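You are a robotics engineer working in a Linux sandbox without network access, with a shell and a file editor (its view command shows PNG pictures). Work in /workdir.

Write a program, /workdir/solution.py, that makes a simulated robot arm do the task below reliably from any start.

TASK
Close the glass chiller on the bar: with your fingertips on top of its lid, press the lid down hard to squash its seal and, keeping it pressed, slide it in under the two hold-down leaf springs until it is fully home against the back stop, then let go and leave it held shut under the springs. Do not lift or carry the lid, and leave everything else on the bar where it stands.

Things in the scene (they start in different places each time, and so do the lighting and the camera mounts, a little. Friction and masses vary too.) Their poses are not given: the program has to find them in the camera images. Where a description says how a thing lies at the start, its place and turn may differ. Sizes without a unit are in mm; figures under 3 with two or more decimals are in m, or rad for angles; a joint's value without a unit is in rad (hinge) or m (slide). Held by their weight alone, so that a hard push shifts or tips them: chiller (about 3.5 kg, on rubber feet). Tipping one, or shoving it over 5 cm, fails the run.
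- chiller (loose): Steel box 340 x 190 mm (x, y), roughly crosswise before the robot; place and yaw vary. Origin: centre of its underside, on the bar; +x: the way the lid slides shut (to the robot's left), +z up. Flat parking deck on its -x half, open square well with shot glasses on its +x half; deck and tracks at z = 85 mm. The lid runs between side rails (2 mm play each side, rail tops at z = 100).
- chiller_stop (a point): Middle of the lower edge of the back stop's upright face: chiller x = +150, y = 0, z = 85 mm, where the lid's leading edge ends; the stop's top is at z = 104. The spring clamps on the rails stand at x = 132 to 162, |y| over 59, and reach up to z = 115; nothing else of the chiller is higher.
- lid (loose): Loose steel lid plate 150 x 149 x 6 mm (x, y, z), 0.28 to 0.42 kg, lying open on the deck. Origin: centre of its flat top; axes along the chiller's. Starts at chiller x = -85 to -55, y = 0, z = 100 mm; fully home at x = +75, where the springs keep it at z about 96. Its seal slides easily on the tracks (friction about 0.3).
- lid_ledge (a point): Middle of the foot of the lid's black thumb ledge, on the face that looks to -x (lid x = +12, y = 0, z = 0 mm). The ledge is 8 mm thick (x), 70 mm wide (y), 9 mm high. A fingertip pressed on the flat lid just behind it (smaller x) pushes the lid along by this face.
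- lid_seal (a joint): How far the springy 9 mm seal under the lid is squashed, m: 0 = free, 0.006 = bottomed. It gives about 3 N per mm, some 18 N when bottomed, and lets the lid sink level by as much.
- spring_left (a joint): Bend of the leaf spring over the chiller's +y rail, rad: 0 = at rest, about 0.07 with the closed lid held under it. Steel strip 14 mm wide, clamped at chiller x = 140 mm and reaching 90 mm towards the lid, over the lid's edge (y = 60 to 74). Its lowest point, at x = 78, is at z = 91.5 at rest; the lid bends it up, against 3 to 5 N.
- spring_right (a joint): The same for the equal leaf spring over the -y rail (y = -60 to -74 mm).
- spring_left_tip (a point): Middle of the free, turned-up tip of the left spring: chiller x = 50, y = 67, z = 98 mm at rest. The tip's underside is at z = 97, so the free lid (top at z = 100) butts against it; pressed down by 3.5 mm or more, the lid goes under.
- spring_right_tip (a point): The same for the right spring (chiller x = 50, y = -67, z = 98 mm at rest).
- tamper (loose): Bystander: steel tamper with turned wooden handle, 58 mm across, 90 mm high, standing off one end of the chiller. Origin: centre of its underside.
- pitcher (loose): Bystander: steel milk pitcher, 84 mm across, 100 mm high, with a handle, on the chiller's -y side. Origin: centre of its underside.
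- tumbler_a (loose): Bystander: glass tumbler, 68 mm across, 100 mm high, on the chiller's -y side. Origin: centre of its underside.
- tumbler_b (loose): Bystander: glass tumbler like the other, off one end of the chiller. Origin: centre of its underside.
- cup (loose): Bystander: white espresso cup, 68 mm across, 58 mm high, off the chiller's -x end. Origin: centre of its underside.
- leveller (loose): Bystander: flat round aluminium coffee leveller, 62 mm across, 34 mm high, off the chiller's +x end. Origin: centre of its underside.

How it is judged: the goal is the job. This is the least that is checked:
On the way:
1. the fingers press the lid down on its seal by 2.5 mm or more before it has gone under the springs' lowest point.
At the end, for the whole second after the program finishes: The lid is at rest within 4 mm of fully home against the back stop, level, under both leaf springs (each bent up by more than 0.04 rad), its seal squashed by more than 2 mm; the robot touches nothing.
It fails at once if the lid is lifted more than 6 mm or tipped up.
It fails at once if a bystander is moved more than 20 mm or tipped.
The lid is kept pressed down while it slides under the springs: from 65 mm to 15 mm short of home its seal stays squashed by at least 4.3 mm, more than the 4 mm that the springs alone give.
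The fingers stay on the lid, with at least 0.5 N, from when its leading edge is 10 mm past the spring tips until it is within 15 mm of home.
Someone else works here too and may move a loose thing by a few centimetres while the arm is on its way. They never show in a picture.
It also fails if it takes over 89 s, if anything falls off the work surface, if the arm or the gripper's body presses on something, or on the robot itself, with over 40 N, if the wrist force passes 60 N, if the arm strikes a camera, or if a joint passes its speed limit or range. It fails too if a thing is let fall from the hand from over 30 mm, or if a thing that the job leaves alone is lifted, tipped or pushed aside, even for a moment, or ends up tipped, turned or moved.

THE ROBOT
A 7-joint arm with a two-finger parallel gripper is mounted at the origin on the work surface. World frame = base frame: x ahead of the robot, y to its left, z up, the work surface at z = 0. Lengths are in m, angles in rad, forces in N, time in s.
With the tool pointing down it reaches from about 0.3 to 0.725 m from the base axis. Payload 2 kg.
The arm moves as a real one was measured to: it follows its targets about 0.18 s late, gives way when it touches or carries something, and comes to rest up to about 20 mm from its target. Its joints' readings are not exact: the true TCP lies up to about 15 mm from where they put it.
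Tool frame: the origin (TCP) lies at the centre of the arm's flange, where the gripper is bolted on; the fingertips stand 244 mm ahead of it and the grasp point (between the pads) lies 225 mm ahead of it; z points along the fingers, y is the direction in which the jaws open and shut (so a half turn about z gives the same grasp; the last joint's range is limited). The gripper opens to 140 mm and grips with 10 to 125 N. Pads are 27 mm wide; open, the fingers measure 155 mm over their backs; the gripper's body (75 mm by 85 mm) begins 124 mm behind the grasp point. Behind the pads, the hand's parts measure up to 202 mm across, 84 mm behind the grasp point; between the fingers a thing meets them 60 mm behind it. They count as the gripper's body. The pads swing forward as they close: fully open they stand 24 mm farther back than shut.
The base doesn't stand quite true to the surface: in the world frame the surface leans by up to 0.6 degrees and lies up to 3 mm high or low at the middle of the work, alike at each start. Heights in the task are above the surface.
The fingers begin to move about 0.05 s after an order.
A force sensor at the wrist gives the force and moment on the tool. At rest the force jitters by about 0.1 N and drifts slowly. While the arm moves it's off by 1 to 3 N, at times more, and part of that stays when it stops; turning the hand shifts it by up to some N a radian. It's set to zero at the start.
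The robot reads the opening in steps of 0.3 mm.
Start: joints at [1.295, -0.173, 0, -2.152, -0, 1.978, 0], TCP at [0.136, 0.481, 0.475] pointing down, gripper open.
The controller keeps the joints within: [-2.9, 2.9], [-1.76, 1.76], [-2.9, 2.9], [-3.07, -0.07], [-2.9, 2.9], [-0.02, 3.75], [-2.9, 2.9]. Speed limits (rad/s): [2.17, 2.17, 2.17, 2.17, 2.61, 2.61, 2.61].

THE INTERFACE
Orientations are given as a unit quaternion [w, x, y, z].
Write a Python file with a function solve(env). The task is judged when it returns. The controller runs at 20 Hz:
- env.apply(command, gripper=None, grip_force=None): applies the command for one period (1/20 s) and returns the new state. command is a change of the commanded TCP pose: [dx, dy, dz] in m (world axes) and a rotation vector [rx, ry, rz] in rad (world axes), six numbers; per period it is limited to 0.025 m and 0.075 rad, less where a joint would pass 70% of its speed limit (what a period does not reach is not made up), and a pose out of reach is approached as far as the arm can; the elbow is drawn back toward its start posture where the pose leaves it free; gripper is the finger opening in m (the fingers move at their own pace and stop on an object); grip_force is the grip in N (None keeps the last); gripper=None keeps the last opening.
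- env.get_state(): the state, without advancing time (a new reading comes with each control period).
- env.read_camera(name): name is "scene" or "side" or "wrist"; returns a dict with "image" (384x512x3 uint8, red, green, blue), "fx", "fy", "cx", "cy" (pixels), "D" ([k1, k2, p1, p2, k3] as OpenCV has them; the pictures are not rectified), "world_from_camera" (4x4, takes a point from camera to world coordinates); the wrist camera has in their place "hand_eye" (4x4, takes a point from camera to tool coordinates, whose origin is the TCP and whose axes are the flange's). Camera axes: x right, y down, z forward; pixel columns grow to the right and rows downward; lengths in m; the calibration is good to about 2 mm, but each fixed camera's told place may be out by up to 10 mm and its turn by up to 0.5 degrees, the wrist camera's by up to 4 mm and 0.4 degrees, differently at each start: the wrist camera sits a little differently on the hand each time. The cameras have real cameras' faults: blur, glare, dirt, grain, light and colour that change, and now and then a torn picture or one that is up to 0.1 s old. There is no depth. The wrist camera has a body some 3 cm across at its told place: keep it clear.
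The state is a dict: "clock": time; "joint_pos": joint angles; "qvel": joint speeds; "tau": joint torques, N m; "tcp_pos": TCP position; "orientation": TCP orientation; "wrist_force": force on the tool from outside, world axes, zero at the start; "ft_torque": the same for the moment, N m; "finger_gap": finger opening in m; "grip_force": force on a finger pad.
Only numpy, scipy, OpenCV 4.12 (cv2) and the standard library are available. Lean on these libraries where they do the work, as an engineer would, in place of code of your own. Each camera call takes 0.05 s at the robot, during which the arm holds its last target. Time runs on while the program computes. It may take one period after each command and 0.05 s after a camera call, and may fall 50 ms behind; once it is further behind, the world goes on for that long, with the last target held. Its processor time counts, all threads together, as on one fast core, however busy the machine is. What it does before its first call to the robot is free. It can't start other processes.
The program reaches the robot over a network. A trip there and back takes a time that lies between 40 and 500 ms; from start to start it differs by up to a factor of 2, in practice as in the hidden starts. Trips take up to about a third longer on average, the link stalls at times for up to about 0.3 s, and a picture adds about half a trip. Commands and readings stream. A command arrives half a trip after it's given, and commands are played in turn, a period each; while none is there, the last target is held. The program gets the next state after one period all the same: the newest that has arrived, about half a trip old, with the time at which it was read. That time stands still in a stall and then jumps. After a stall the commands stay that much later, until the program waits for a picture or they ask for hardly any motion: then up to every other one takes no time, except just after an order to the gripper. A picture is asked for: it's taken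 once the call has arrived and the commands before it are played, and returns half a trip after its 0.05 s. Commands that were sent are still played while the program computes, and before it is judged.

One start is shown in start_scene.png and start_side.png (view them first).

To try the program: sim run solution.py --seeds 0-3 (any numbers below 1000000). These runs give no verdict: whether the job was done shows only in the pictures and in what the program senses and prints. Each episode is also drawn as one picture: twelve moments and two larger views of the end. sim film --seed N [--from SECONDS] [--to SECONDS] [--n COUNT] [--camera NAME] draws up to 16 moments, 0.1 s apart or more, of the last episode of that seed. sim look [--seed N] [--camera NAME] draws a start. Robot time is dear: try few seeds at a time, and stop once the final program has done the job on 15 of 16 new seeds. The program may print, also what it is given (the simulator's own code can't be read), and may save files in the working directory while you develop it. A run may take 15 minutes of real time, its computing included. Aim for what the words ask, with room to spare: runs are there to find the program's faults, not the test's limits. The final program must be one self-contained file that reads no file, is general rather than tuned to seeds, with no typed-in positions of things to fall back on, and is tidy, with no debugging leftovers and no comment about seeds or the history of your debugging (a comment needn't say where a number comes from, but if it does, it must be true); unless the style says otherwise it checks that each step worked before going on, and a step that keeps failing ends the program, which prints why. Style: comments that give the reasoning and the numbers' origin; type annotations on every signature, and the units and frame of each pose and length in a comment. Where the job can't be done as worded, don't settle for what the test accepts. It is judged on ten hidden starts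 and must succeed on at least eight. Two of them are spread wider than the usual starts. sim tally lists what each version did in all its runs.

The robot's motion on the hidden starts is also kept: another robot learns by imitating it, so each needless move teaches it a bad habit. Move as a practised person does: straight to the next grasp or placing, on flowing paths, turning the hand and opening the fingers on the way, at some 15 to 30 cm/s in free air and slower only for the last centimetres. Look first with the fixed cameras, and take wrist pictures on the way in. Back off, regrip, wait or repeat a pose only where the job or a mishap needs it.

View /workdir/start_scene.png

View /workdir/start_side.png

```bash
cd /workdir; ls -la; sim --help; sim run --help; sim look --help; sim film --help; nproc; python3 -V
```

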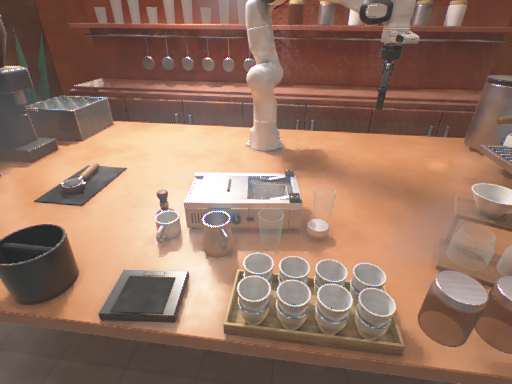

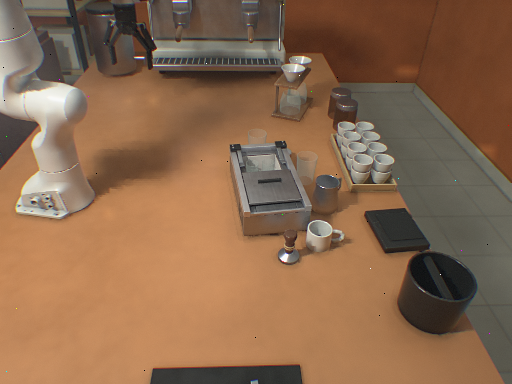

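```text
total 524
drwxr-xr-x  3 agent agent   4096 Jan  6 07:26 .
drwxr-xr-x 23 root  root    4096 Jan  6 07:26 ..
drwxr-xr-x  2 agent agent   4096 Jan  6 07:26 pics
-rw-r--r--  1 agent agent 264188 Jan  1  1970 start_scene.png
-rw-r--r--  1 agent agent 254389 Jan  1  1970 start_side.png
usage: sim [-h] {run,look,film,tally} ...

positional arguments:
  {run,look,film,tally}

options:
  -h, --help            show this help message and exit
usage: sim run [-h] [--seeds SEEDS] [--film] program

positional arguments:
  program

options:
  -h, --help     show this help message and exit
  --seeds SEEDS
  --film
usage: sim look [-h] [--seed SEED] [--camera CAMERA]

options:
  -h, --help       show this help message and exit
  --seed SEED
  --camera CAMERA
usage: sim film [-h] [--seed SEED] [--from START] [--to STOP] [--n N]
                [--camera CAMERA]

options:
  -h, --help       show this help message and exit
  --seed SEED
  --from START
  --to STOP
  --n N
  --camera CAMERA
4
Python 3.13.15
```

```bash
cd /workdir; mkdir -p data; cat > probe0.py <<'E'
import numpy as np, pickle, time
def solve(env):
    s=env.get_state(); print(s)
    d={'s':s}
    for n in ('scene','side','wrist'):
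        c=env.read_camera(n); d[n]=c
        print(n,{k:v for k,v in c.items() if k!='image'}, env.get_state()['clock'])
    pickle.dump(d,open('data/p0_%d.pkl'%int(time.time()*1000),'wb'))
E
sim run probe0.py --seeds 0; sim look --seed 1; sim look --seed 1 --camera wrist; ls pics data; sim tally; python3 -c "import matplotlib, PIL"
```

```text
seed 0: ran (3.33 s)
  peaks (forces smoothed over 0.04 s; joint_speed as a share of its limit): {'wrist_N': 0.05, 'joint_speed': 0.0}
  printed:
    {'clock': 0.0, 'joint_pos': array([ 1.29499842e+00, -1.68168911e-01,  2.84100843e-06, -2.15213305e+00,
           -7.09042883e-08,  1.97838609e+00,  2.61355404e-06]), 'qvel': array([-0.00279211, -0.00137579, -0.00226231, -0.00011299,  0.00158633,
            0.00407827,  0.0003756 ]), 'tau': array([ 1.61850104e-01, -2.64133402e+01, -1.08787011e-03,  2.44888984e+01,
            6.63146908e-01,  2.72675031e+00,  1.77081772e-02]), 'tcp_pos': array([0.13633555, 0.48173901, 0.47227267]), 'orientation': array([ 0.00168254,  0.79759159,  0.60319141, -0.00222434]), 'wrist_force': array([0., 0., 0.]), 'ft_torque': array([-0.00159525, -0.00103186, -0.0023995 ]), 'grip_force': 0.0, 'finger_gap': 0.14005800000000002}
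    scene {'fx': 294.14399999999995, 'fy': 294.14399999999995, 'cx': 255.5, 'cy': 191.5, 'D': array([0., 0., 0., 0., 0.]), 'world_from_camera': array([[-0.13637957,  0.50653992, -0.85136239,  1.40779103],
           [ 0.99064847,  0.07322739, -0.11512326,  0.13173999],
           [ 0.00402852, -0.85910131, -0.51178971,  0.58040294],
           [ 0.        ,  0.        ,  0.        ,  1.        ]])} 0.4833
    side {'fx': 391.672, 'fy': 391.672, 'cx': 253.02800000000002, 'cy': 173.652, 'D': array([0., 0., 0., 0., 0.]), 'world_from_camera': array([[ 0.99812526, -0.0251277 ,  0.05580827,  0.53141637],
           [-0.06027857, -0.56157703,  0.82522587, -0.9900013 ],
           [ 0.01060461, -0.82704283, -0.56203888,  0.76733959],
           [ 0.        ,  0.        ,  0.        ,  1.        ]])} 1.1917
    wrist {'fx': 345.92, 'fy': 345.76, 'cx': 256.3, 'cy': 191.82, 'D': array([-0.028 ,  0.0185,  0.    ,  0.    ,  0.    ]), 'hand_eye': array([[-8.08855867e-05,  9.77446605e-01,  2.11182691e-01,
            -7.03099171e-02],
           [-9.99999987e-01, -1.07908510e-04,  1.16435778e-04,
             2.29430008e-02],
           [ 1.36598165e-04, -2.11182678e-01,  9.77446601e-01,
             1.97885132e-02],
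           [ 0.00000000e+00,  0.00000000e+00,  0.00000000e+00,
             1.00000000e+00]])} 1.7833
1 run
picture: /workdir/pics/look_1.png
picture: /workdir/pics/look_2.png
data:
p0_1799220416025.pkl

pics:
look_1.png
look_2.png
version 1, probe0.py: 1 runs, on seeds 0; peak wrist force 0 N, highest fall 0 mm, largest shift of a thing to be left alone 0 mm
The program as it stands hasn't run.
Traceback (most recent call last):
  File "<string>", line 1, in <module>
    import matplotlib, PIL
ModuleNotFoundError: No module named 'matplotlib'
```

View /workdir/pics/look_1.png

View /workdir/pics/look_2.png

```bash
cd /workdir; python3 - <<'E'
import pickle,glob,cv2,numpy as np
d=pickle.load(open(glob.glob('data/p0*')[0],'rb'))
a=d['scene']['image'][150:270,150:350]; b=d['side']['image'][130:250,180:380]
o=np.vstack([cv2.resize(x,None,fx=6,fy=6,interpolation=cv2.INTER_CUBIC) for x in (a,b)])
cv2.imwrite('pics/z.png',o[...,::-1])
E
```

View /workdir/pics/z.png

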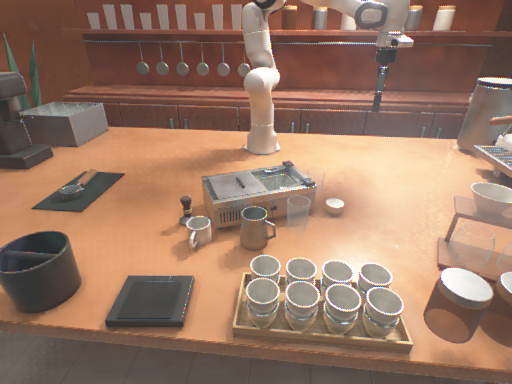

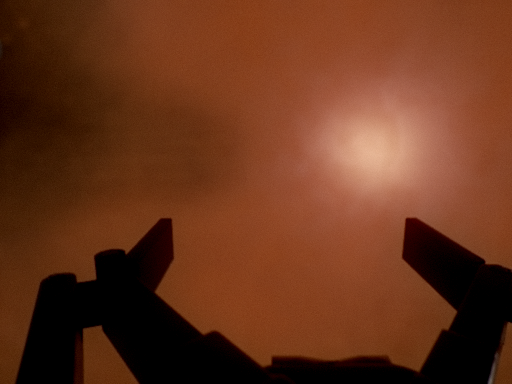

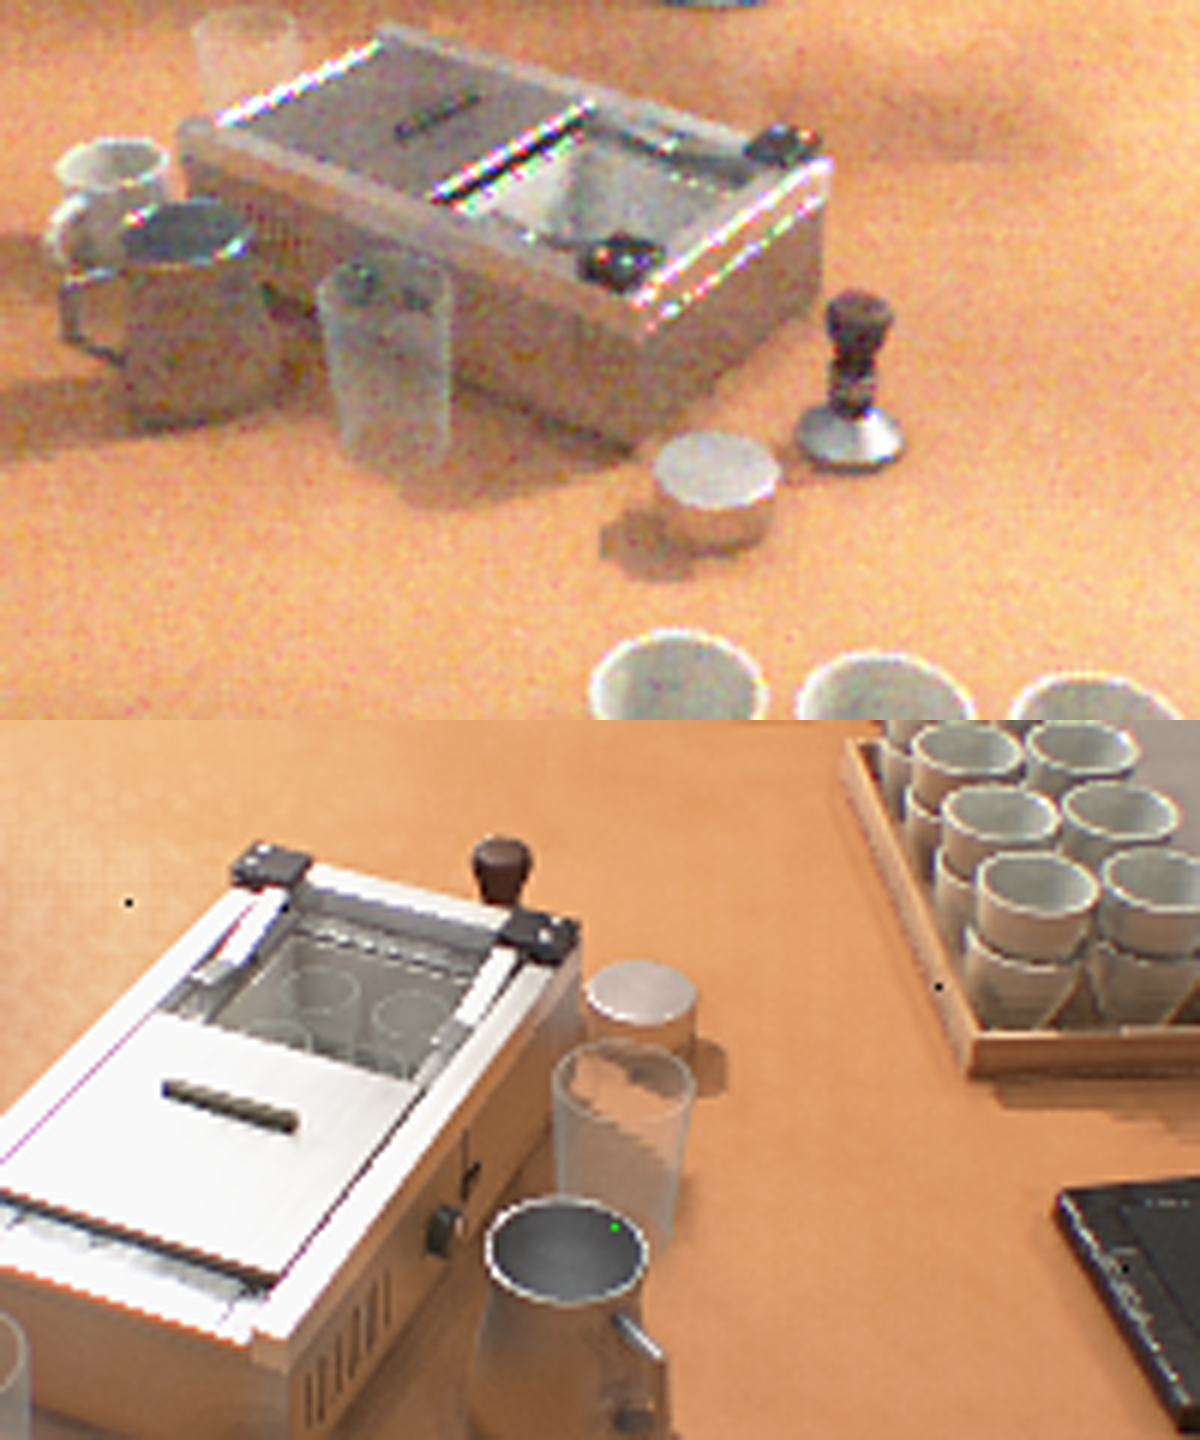

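```bash
cd /workdir; mkdir -p looks; for s in $(seq 2 17); do for c in scene side; do p=$(sim look --seed $s --camera $c | awk '{print $2}'); mv $p looks/${c}_$s.png; done; done
python3 - <<'E'
import cv2,numpy as np
for c,(y0,y1,x0,x1) in (('scene',(130,280,140,380)),('side',(110,270,150,390))):
    ims=[cv2.resize(cv2.imread(f'looks/{c}_{s}.png')[y0:y1,x0:x1],None,fx=2,fy=2,interpolation=cv2.INTER_CUBIC) for s in range(2,18)]
    cv2.imwrite(f'pics/m_{c}.png',np.vstack([np.hstack(ims[i:i+4]) for i in range(0,16,4)]))
E
```

View /workdir/pics/m_scene.png

View /workdir/pics/m_side.png

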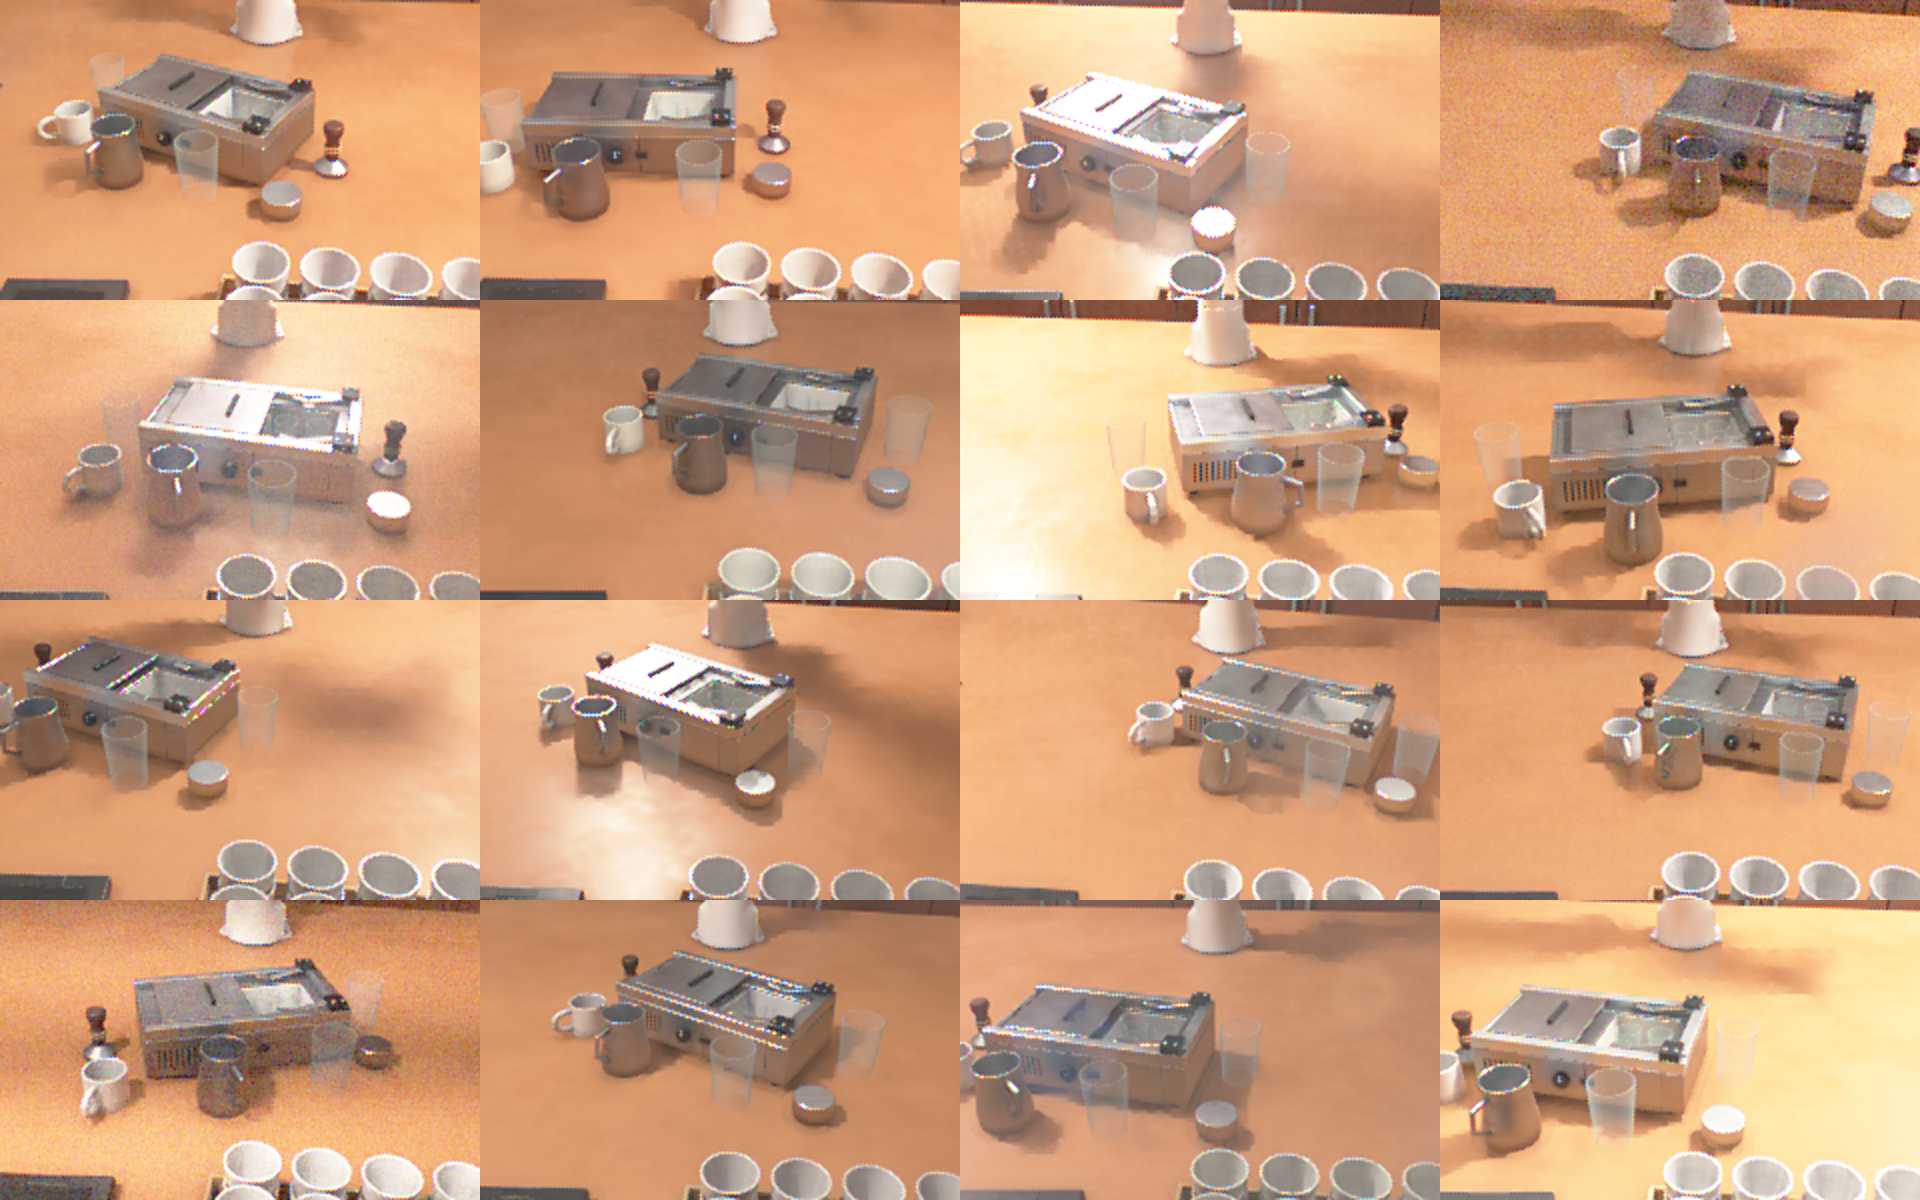

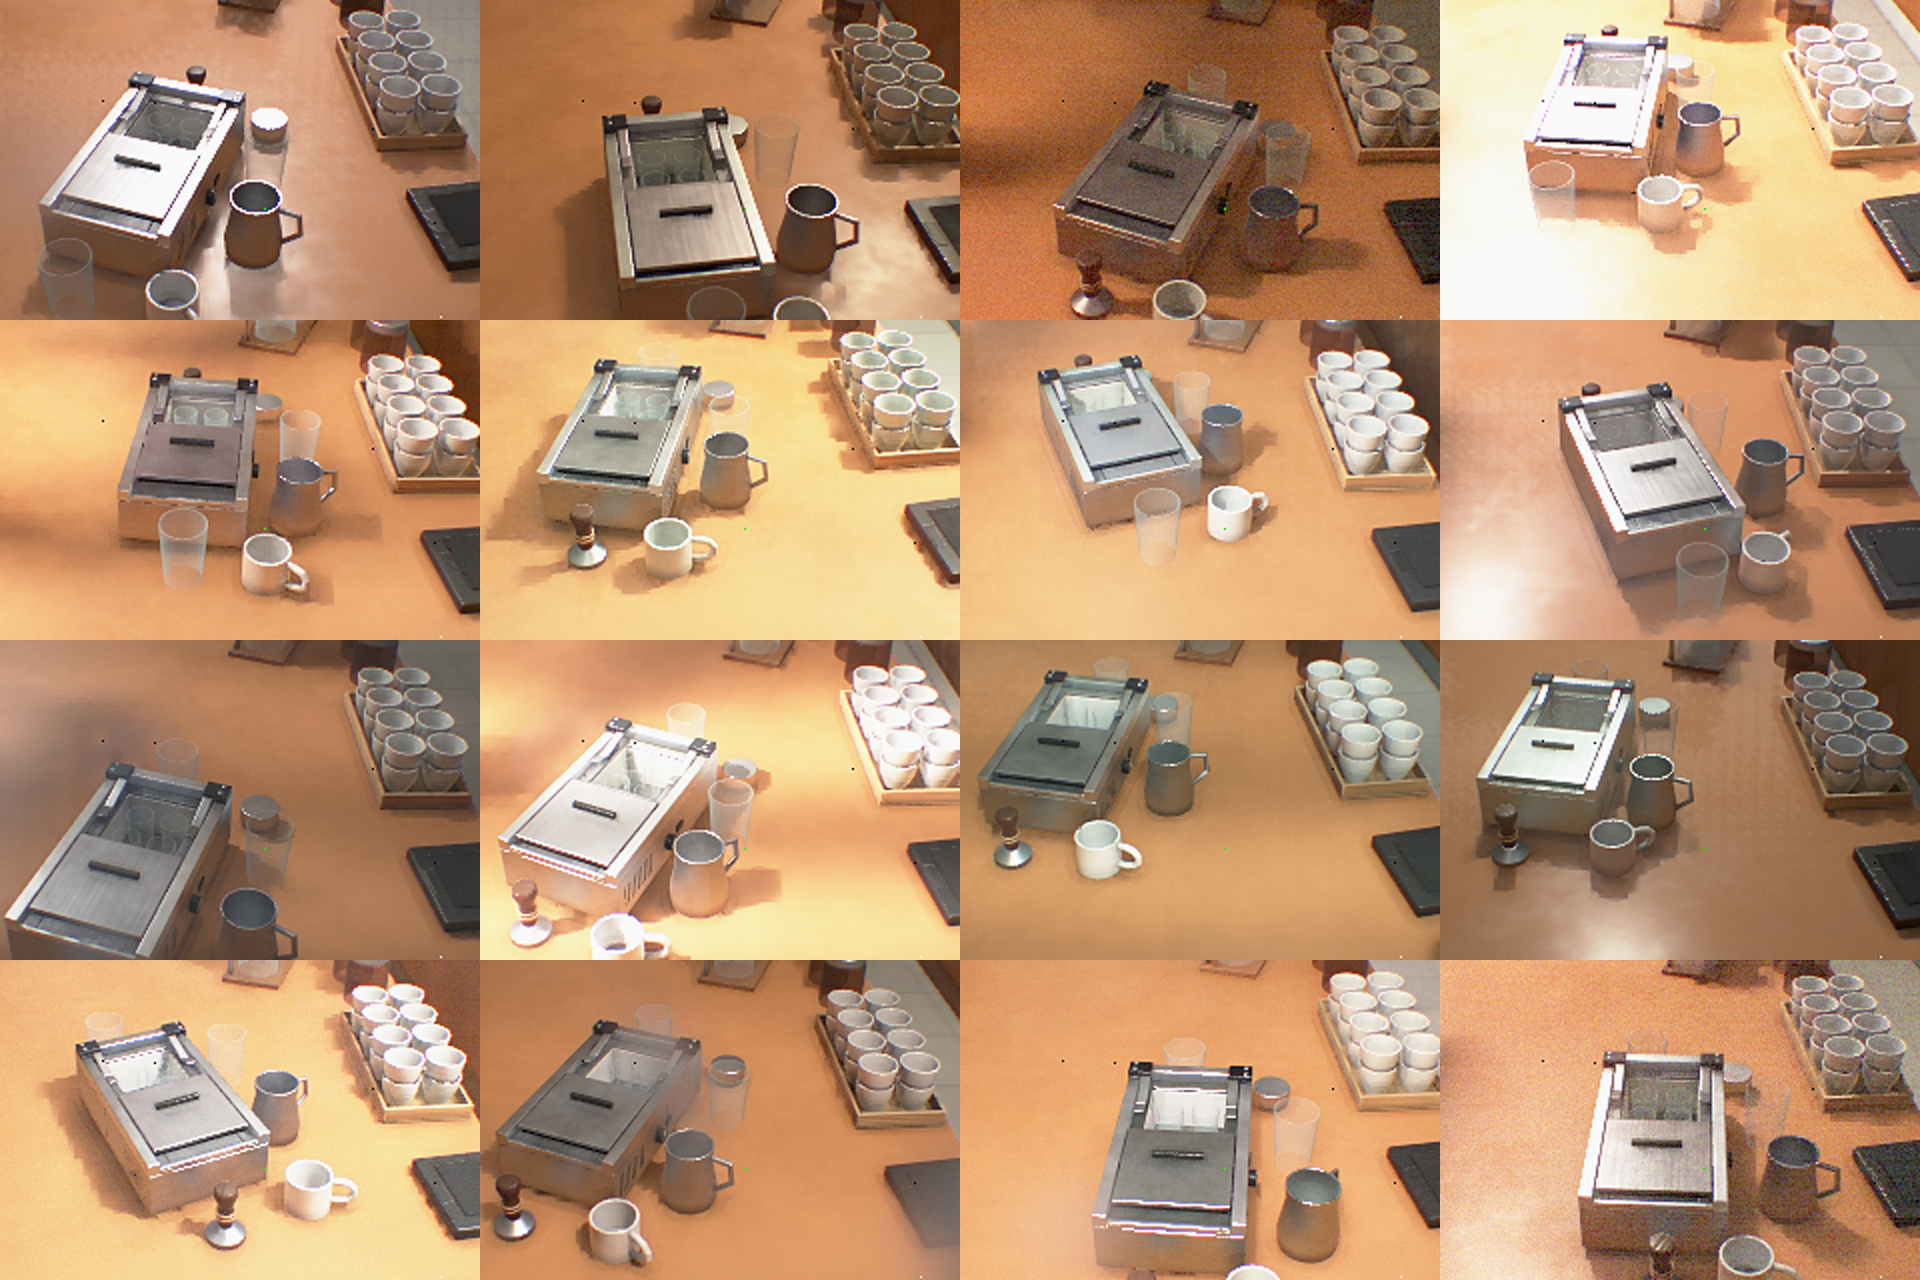

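```bash
cd /workdir; cat > probe1.py <<'E'
import numpy as np, pickle, time
from scipy.spatial.transform import Rotation as R
def bp(c,u,v,z):
    T=c['world_from_camera']; d=T[:3,:3]@[(u-c['cx'])/c['fx'],(v-c['cy'])/c['fy'],1]; return T[:3,3]+d*(z-T[2,3])/d[2]
def solve(env):
    s=env.get_state(); log=[]; pics=[]
    c=env.read_camera('side'); pics.append(('side',c,env.get_state()))
    a,b,l=bp(c,224.8,153.7,.112),bp(c,269.5,165.3,.112),bp(c,217.8,193.7,.105)
    d=a-b; yaw=np.arctan2(d[1],d[0])-np.pi/2; print(a,b,l,np.degrees(yaw))
    ex=np.array([np.cos(yaw),np.sin(yaw),0])
    P=[s['tcp_pos'].copy(),R.from_quat(s['orientation'],scalar_first=True)]
    def go(p,h,T):
        r=R.from_euler('z',h)*R.from_euler('x',np.pi); n=int(T*20); dp=p-P[0]; dr=(r*P[1].inv()).as_rotvec(); p0=P[0]
        t=np.linspace(0,1,n+1); u=t**3*(10-15*t+6*t*t)
        for k in range(n):
            st=env.apply(np.r_[dp,dr]*(u[k+1]-u[k]),gripper=0.0); log.append((p0+dp*u[k+1],st))
        P[0],P[1]=p,r
    def hold(n):
        for k in range(n): log.append((P[0],env.apply(np.zeros(6))))
    def pic():
        hold(12); c=env.read_camera('wrist'); st=env.get_state(); pics.append(('wrist',c,st)); print(st['clock'],st['tcp_pos']-P[0],np.degrees((R.from_quat(st['orientation'],scalar_first=True)*P[1].inv()).as_rotvec()),st['wrist_force'],st['finger_gap'])
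    base=l-0.025*ex; base[2]=0.344
    go(base+[0,0,.13],yaw,3.2); pic()
    go(base+[0,0,.045],yaw,1); pic()
    go(base+[0,0,.045],yaw-np.pi/2,2.2); pic()
    go(base+[0,0,.13],yaw-np.pi/2,1); pic()
    pickle.dump((log,pics),open('data/p1.pkl','wb'))
E
sim run probe1.py --seeds 0; python3 - <<'E'
import pickle,cv2,numpy as np
log,pics=pickle.load(open('data/p1.pkl','rb'))
ims=[cv2.resize(p[1]['image'],None,fx=1.8,fy=1.8,interpolation=cv2.INTER_CUBIC) for p in pics[1:]]
cv2.imwrite('pics/z.png',np.vstack([np.hstack(ims[:2]),np.hstack(ims[2:])])[...,::-1])
np.set_printoptions(precision=3,suppress=True,linewidth=200)
for p,s in log[:110:2]: print(round(s['clock'],3),p,s['tcp_pos'],s['wrist_force'].round(1),round(s['finger_gap'],3))
E
```

View /workdir/pics/z.png

```text
seed 0: ran (14.67 s)
  peaks (forces smoothed over 0.04 s; joint_speed as a share of its limit): {'wrist_N': 1.02, 'joint_speed': 0.5}
  printed:
    [0.51272922 0.09013421 0.112     ] [0.64986973 0.01557363 0.112     ] [ 0.49284418 -0.11256923  0.105     ] 61.46795158105488
    5.025 [-0.00658791  0.00250205 -0.00253899] [ 0.00272222  0.59150426 -0.80111738] [ 0.0462942   0.01278597 -0.24376094] 0.0
    7.4 [-5.91695940e-05  1.22101134e-03 -1.11181363e-04] [-0.38874762  0.94493509 -0.82211069] [0.09804025 0.11367101 0.05480984] 0.0
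    10.9 [-0.00059899 -0.00079423  0.00194774] [-0.51416668  0.58398562  1.32105146] [ 0.67858604 -0.96445094  0.10922382] 0.0
    13.1667 [-0.00023901 -0.00086259 -0.00512028] [-0.87160351 -0.50854017  1.23157296] [ 0.74131283 -0.90500058  0.00182054] 0.0
seed 0 drawn, picture: /workdir/pics/film_2_0.png
1 run
0.525 [0.136 0.482 0.472] [0.136 0.482 0.472] [-0.  -0.1 -0.1] 0.14
0.625 [0.137 0.481 0.472] [0.136 0.482 0.472] [-0.1 -0.  -0. ] 0.14
0.7 [0.138 0.479 0.472] [0.136 0.482 0.472] [-0.1 -0.1  0. ] 0.14
0.8 [0.14  0.475 0.472] [0.136 0.482 0.472] [-0.1 -0.   0.1] 0.14
0.9 [0.144 0.468 0.472] [0.136 0.482 0.472] [-0.  -0.   0.1] 0.14
1.025 [0.15  0.458 0.472] [0.136 0.482 0.472] [ 0.3  0.1 -0.5] 0.128
1.125 [0.157 0.445 0.472] [0.136 0.482 0.472] [ 0.   0.1 -0.3] 0.103
1.25 [0.167 0.428 0.472] [0.136 0.482 0.472] [ 0.   0.1 -0.1] 0.072
1.317 [0.178 0.407 0.472] [0.136 0.482 0.472] [-0.5  0.1 -0. ] 0.055
1.417 [0.191 0.384 0.473] [0.138 0.481 0.471] [-0.7  0.5 -0.5] 0.03
1.558 [0.206 0.357 0.473] [0.144 0.476 0.469] [-1.1  1.3  0.1] 0.0
1.658 [0.222 0.328 0.473] [0.15  0.468 0.467] [0.1 0.6 0.3] 0.0
1.758 [0.24  0.296 0.473] [0.159 0.457 0.468] [-0.7  1.4 -1. ] 0.0
1.8 [0.259 0.262 0.473] [0.163 0.451 0.468] [-1.2  1.4 -0.4] 0.0
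1.9 [0.279 0.227 0.473] [0.175 0.433 0.469] [0.3 0.4 0. ] 0.0
1.975 [0.299 0.192 0.473] [0.185 0.418 0.469] [-0.4 -0.3  0. ] 0.0
2.075 [0.319 0.156 0.473] [0.2   0.393 0.47 ] [-0.2  0.6 -0.4] 0.0
2.267 [0.339 0.12  0.473] [0.234 0.337 0.471] [-0.2  1.6  1.1] 0.0
2.35 [0.358 0.085 0.473] [0.25  0.309 0.472] [ 0.2  0.8 -0.7] 0.0
2.458 [0.377 0.051 0.473] [0.271 0.271 0.472] [-0.5  0.5 -0.9] 0.0
2.558 [0.395 0.019 0.474] [0.291 0.233 0.473] [-0.2  0.1  0.9] 0.0
2.617 [ 0.411 -0.01   0.474] [0.302 0.211 0.473] [-0.1 -0.4 -0.4] 0.0
2.717 [ 0.426 -0.037  0.474] [0.321 0.173 0.473] [ 1.1  2.2 -2. ] 0.0
2.792 [ 0.439 -0.06   0.474] [0.335 0.145 0.473] [ 1.5  0.4 -1. ] 0.0
2.892 [ 0.451 -0.08   0.474] [0.351 0.108 0.47 ] [ 1.  -2.   0.5] 0.0
3.033 [ 0.46  -0.097  0.474] [0.369 0.057 0.469] [ 0.7 -1.6  2.3] 0.0
3.092 [ 0.468 -0.111  0.474] [0.377 0.038 0.47 ] [0.3 1.9 0.6] 0.0
3.192 [ 0.473 -0.121  0.474] [0.39  0.007 0.472] [-0.3 -1.5  1. ] 0.0
3.367 [ 0.477 -0.128  0.474] [ 0.414 -0.041  0.473] [ 0.2 -1.9 -0.2] 0.0
3.4 [ 0.479 -0.132  0.474] [ 0.418 -0.048  0.473] [-0.5 -1.7  1. ] 0.0
3.492 [ 0.481 -0.134  0.474] [ 0.43  -0.068  0.472] [ 0.7  0.3 -0.9] 0.0
3.583 [ 0.481 -0.135  0.474] [ 0.44  -0.085  0.472] [ 0.3 -0.7 -0.1] 0.0
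3.683 [ 0.481 -0.135  0.474] [ 0.45  -0.099  0.472] [ 0.4 -0.9  0.3] 0.0
3.833 [ 0.481 -0.135  0.474] [ 0.462 -0.116  0.471] [ 1.1 -0.6  0.5] 0.0
3.958 [ 0.481 -0.135  0.474] [ 0.468 -0.126  0.471] [ 0.3 -0.2 -0.2] 0.0
4.067 [ 0.481 -0.135  0.474] [ 0.471 -0.13   0.47 ] [ 0.3 -0.4  0.6] 0.0
4.167 [ 0.481 -0.135  0.474] [ 0.473 -0.131  0.47 ] [ 0.2 -0.5 -0. ] 0.0
4.217 [ 0.481 -0.135  0.474] [ 0.474 -0.132  0.471] [ 0.4 -0.3  0.2] 0.0
5.025 [ 0.481 -0.135  0.474] [ 0.474 -0.132  0.471] [ 0.   0.  -0.2] 0.0
5.125 [ 0.481 -0.135  0.472] [ 0.474 -0.132  0.471] [-0.2 -0.  -0.3] 0.0
5.292 [ 0.481 -0.135  0.465] [ 0.474 -0.132  0.471] [ 0.  -0.1  0. ] 0.0
5.35 [ 0.481 -0.135  0.454] [ 0.474 -0.132  0.471] [0.1 0.1 0.1] 0.0
5.433 [ 0.481 -0.135  0.439] [ 0.474 -0.132  0.471] [ 0.   0.  -0.1] 0.0
5.567 [ 0.481 -0.135  0.424] [ 0.474 -0.132  0.471] [-0.1 -0.2  0. ] 0.0
5.667 [ 0.481 -0.135  0.409] [ 0.474 -0.132  0.471] [0.1 0.  0.3] 0.0
5.775 [ 0.481 -0.135  0.398] [ 0.475 -0.132  0.47 ] [-0.1 -0.3  0.5] 0.0
5.875 [ 0.481 -0.135  0.391] [ 0.477 -0.133  0.467] [ 0.4 -0.5  1. ] 0.0
5.975 [ 0.481 -0.135  0.389] [ 0.479 -0.133  0.461] [ 0.7 -0.6  1.6] 0.0
6.0 [ 0.481 -0.135  0.389] [ 0.479 -0.133  0.458] [1.2 0.6 1.7] 0.0
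6.092 [ 0.481 -0.135  0.389] [ 0.48  -0.133  0.447] [0.8 0.6 0.5] 0.0
6.292 [ 0.481 -0.135  0.389] [ 0.481 -0.133  0.416] [-1.1 -1.2  0.3] 0.0
6.325 [ 0.481 -0.135  0.389] [ 0.481 -0.133  0.411] [-0.9 -0.7  0.9] 0.0
6.425 [ 0.481 -0.135  0.389] [ 0.481 -0.133  0.398] [-0.8 -0.1 -1.6] 0.0
6.583 [ 0.481 -0.135  0.389] [ 0.481 -0.133  0.388] [-0.3 -0.3 -0.9] 0.0
7.45 [ 0.481 -0.135  0.389] [ 0.481 -0.133  0.389] [0.1 0.1 0. ] 0.0
```

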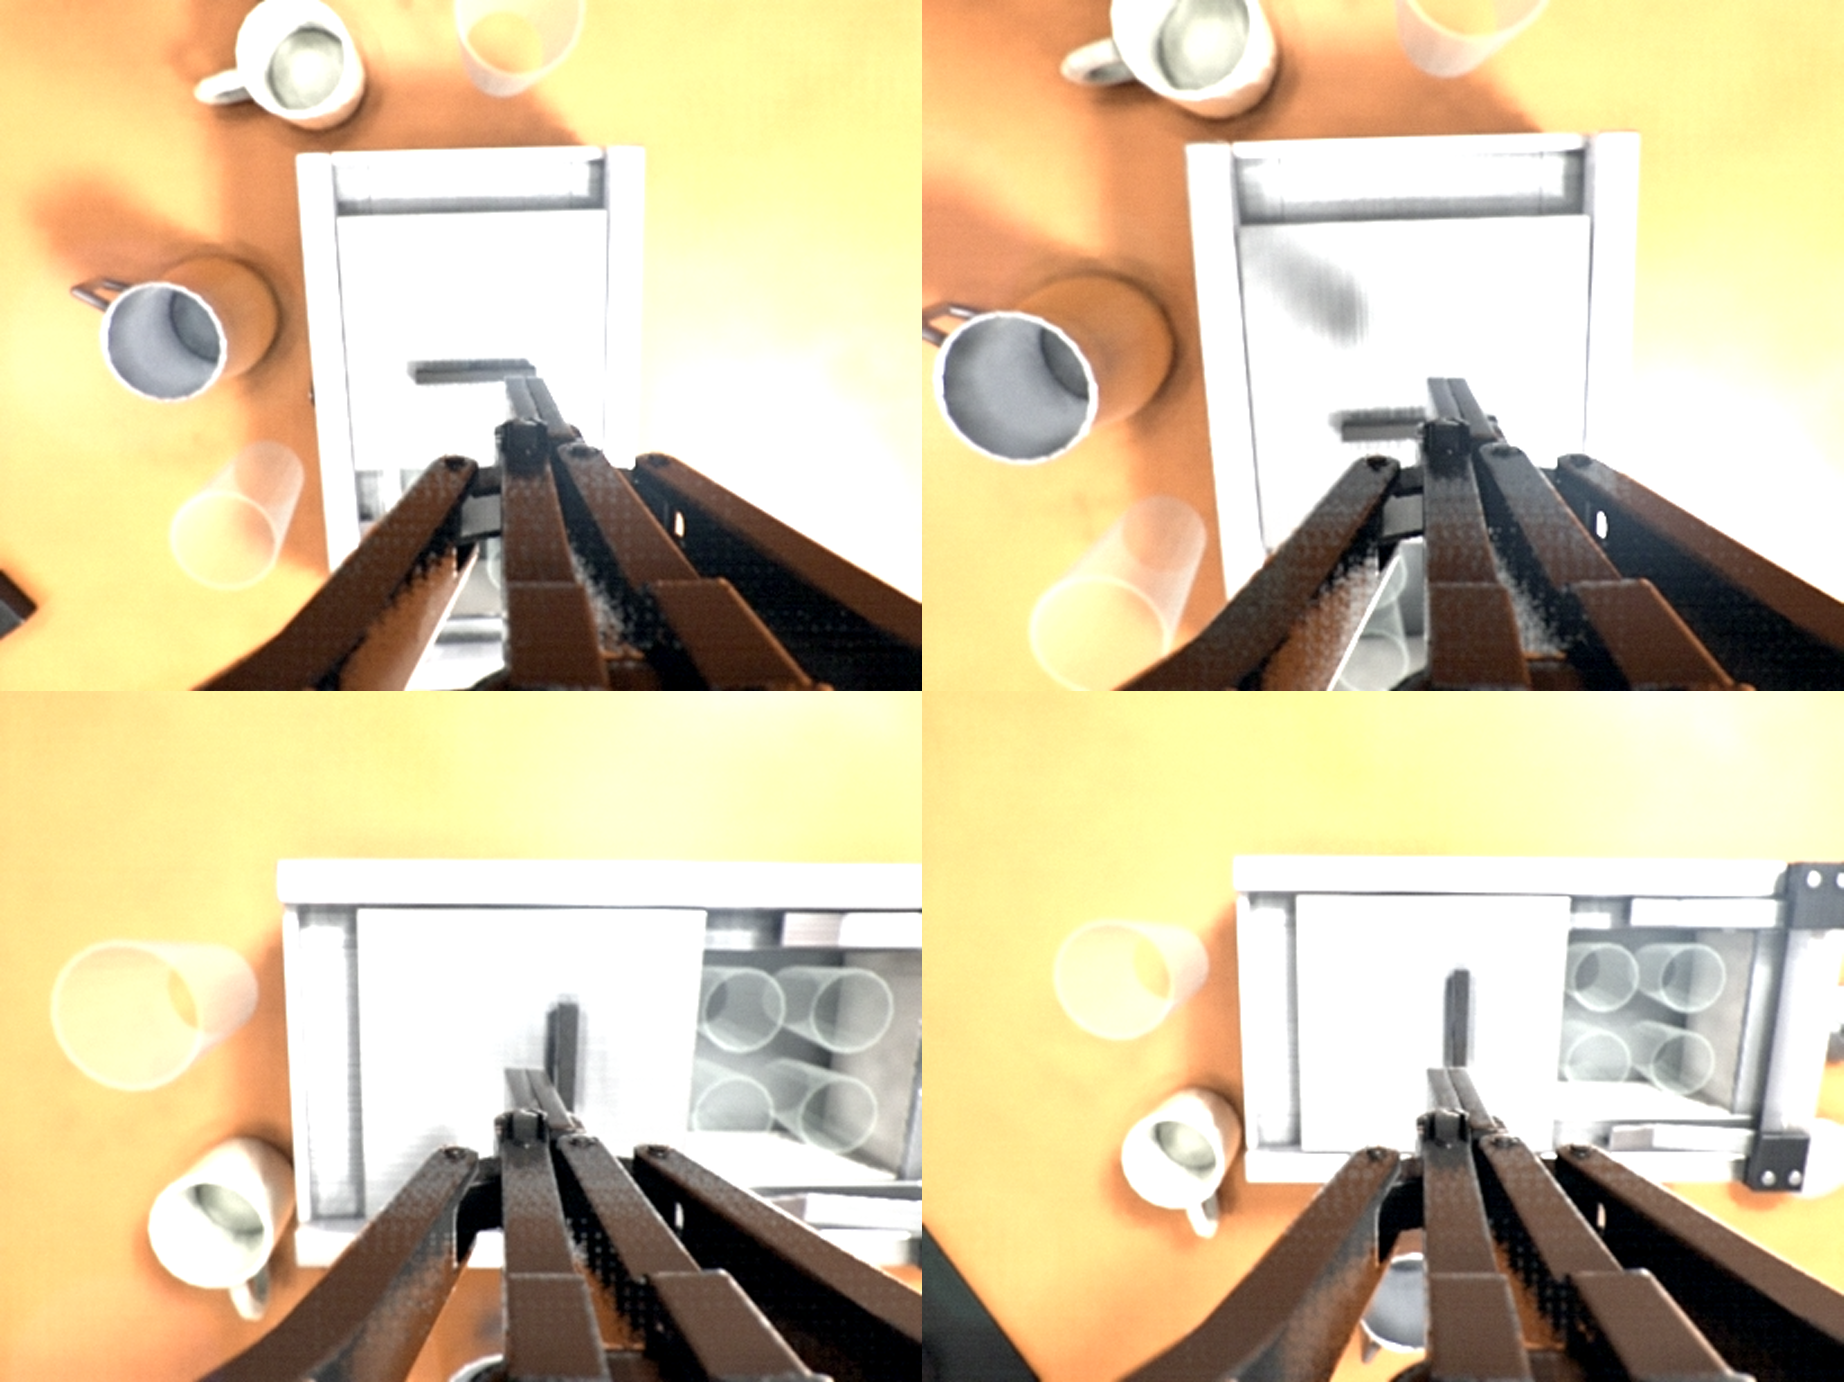

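```bash
cd /workdir; cat > rect.py <<'E'
import pickle,cv2,numpy as np
from scipy.spatial.transform import Rotation as R
log,pics=pickle.load(open('data/p1.pkl','rb'))
yaw=np.radians(61.47); ex=np.array([np.cos(yaw),np.sin(yaw),0]); ey=np.array([-ex[1],ex[0],0]); o=np.array([.5813,.0529,0])-.147*ex
out=[]
for n,c,s in [pics[0],pics[3],pics[4]]:
    if n=='wrist':
        T=np.eye(4);T[:3,:3]=R.from_quat(s['orientation'],scalar_first=True).as_matrix();T[:3,3]=s['tcp_pos'];T=T@c['hand_eye']
    else: T=c['world_from_camera']
    X,Y=np.meshgrid(np.arange(-.2,.2,.00033333),np.arange(.12,-.12,-.00033333))
    P=o+X[...,None]*ex+Y[...,None]*ey+[0,0,.1]; Pc=(P-T[:3,3])@T[:3,:3]
    K=np.array([[c['fx'],0,c['cx']],[0,c['fy'],c['cy']],[0,0,1]])
    uv=cv2.projectPoints(Pc.reshape(-1,3),np.zeros(3),np.zeros(3),K,c['D'])[0].reshape(*X.shape,2).astype('f4')
    im=cv2.remap(c['image'],uv,None,cv2.INTER_CUBIC)
    for x in range(-200,200,20): cv2.putText(im,str(x),((x+200)*3,20),0,.4,(0,0,255)); cv2.line(im,((x+200)*3,0),((x+200)*3,30),(0,0,255))
    for y in range(-100,120,20): cv2.putText(im,str(y),(0,(120-y)*3),0,.4,(0,0,255)); cv2.line(im,(0,(120-y)*3),(30,(120-y)*3),(0,0,255))
    out.append(im)
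cv2.imwrite('pics/z.png',np.vstack(out)[...,::-1])
E
python3 rect.py
```

View /workdir/pics/z.png

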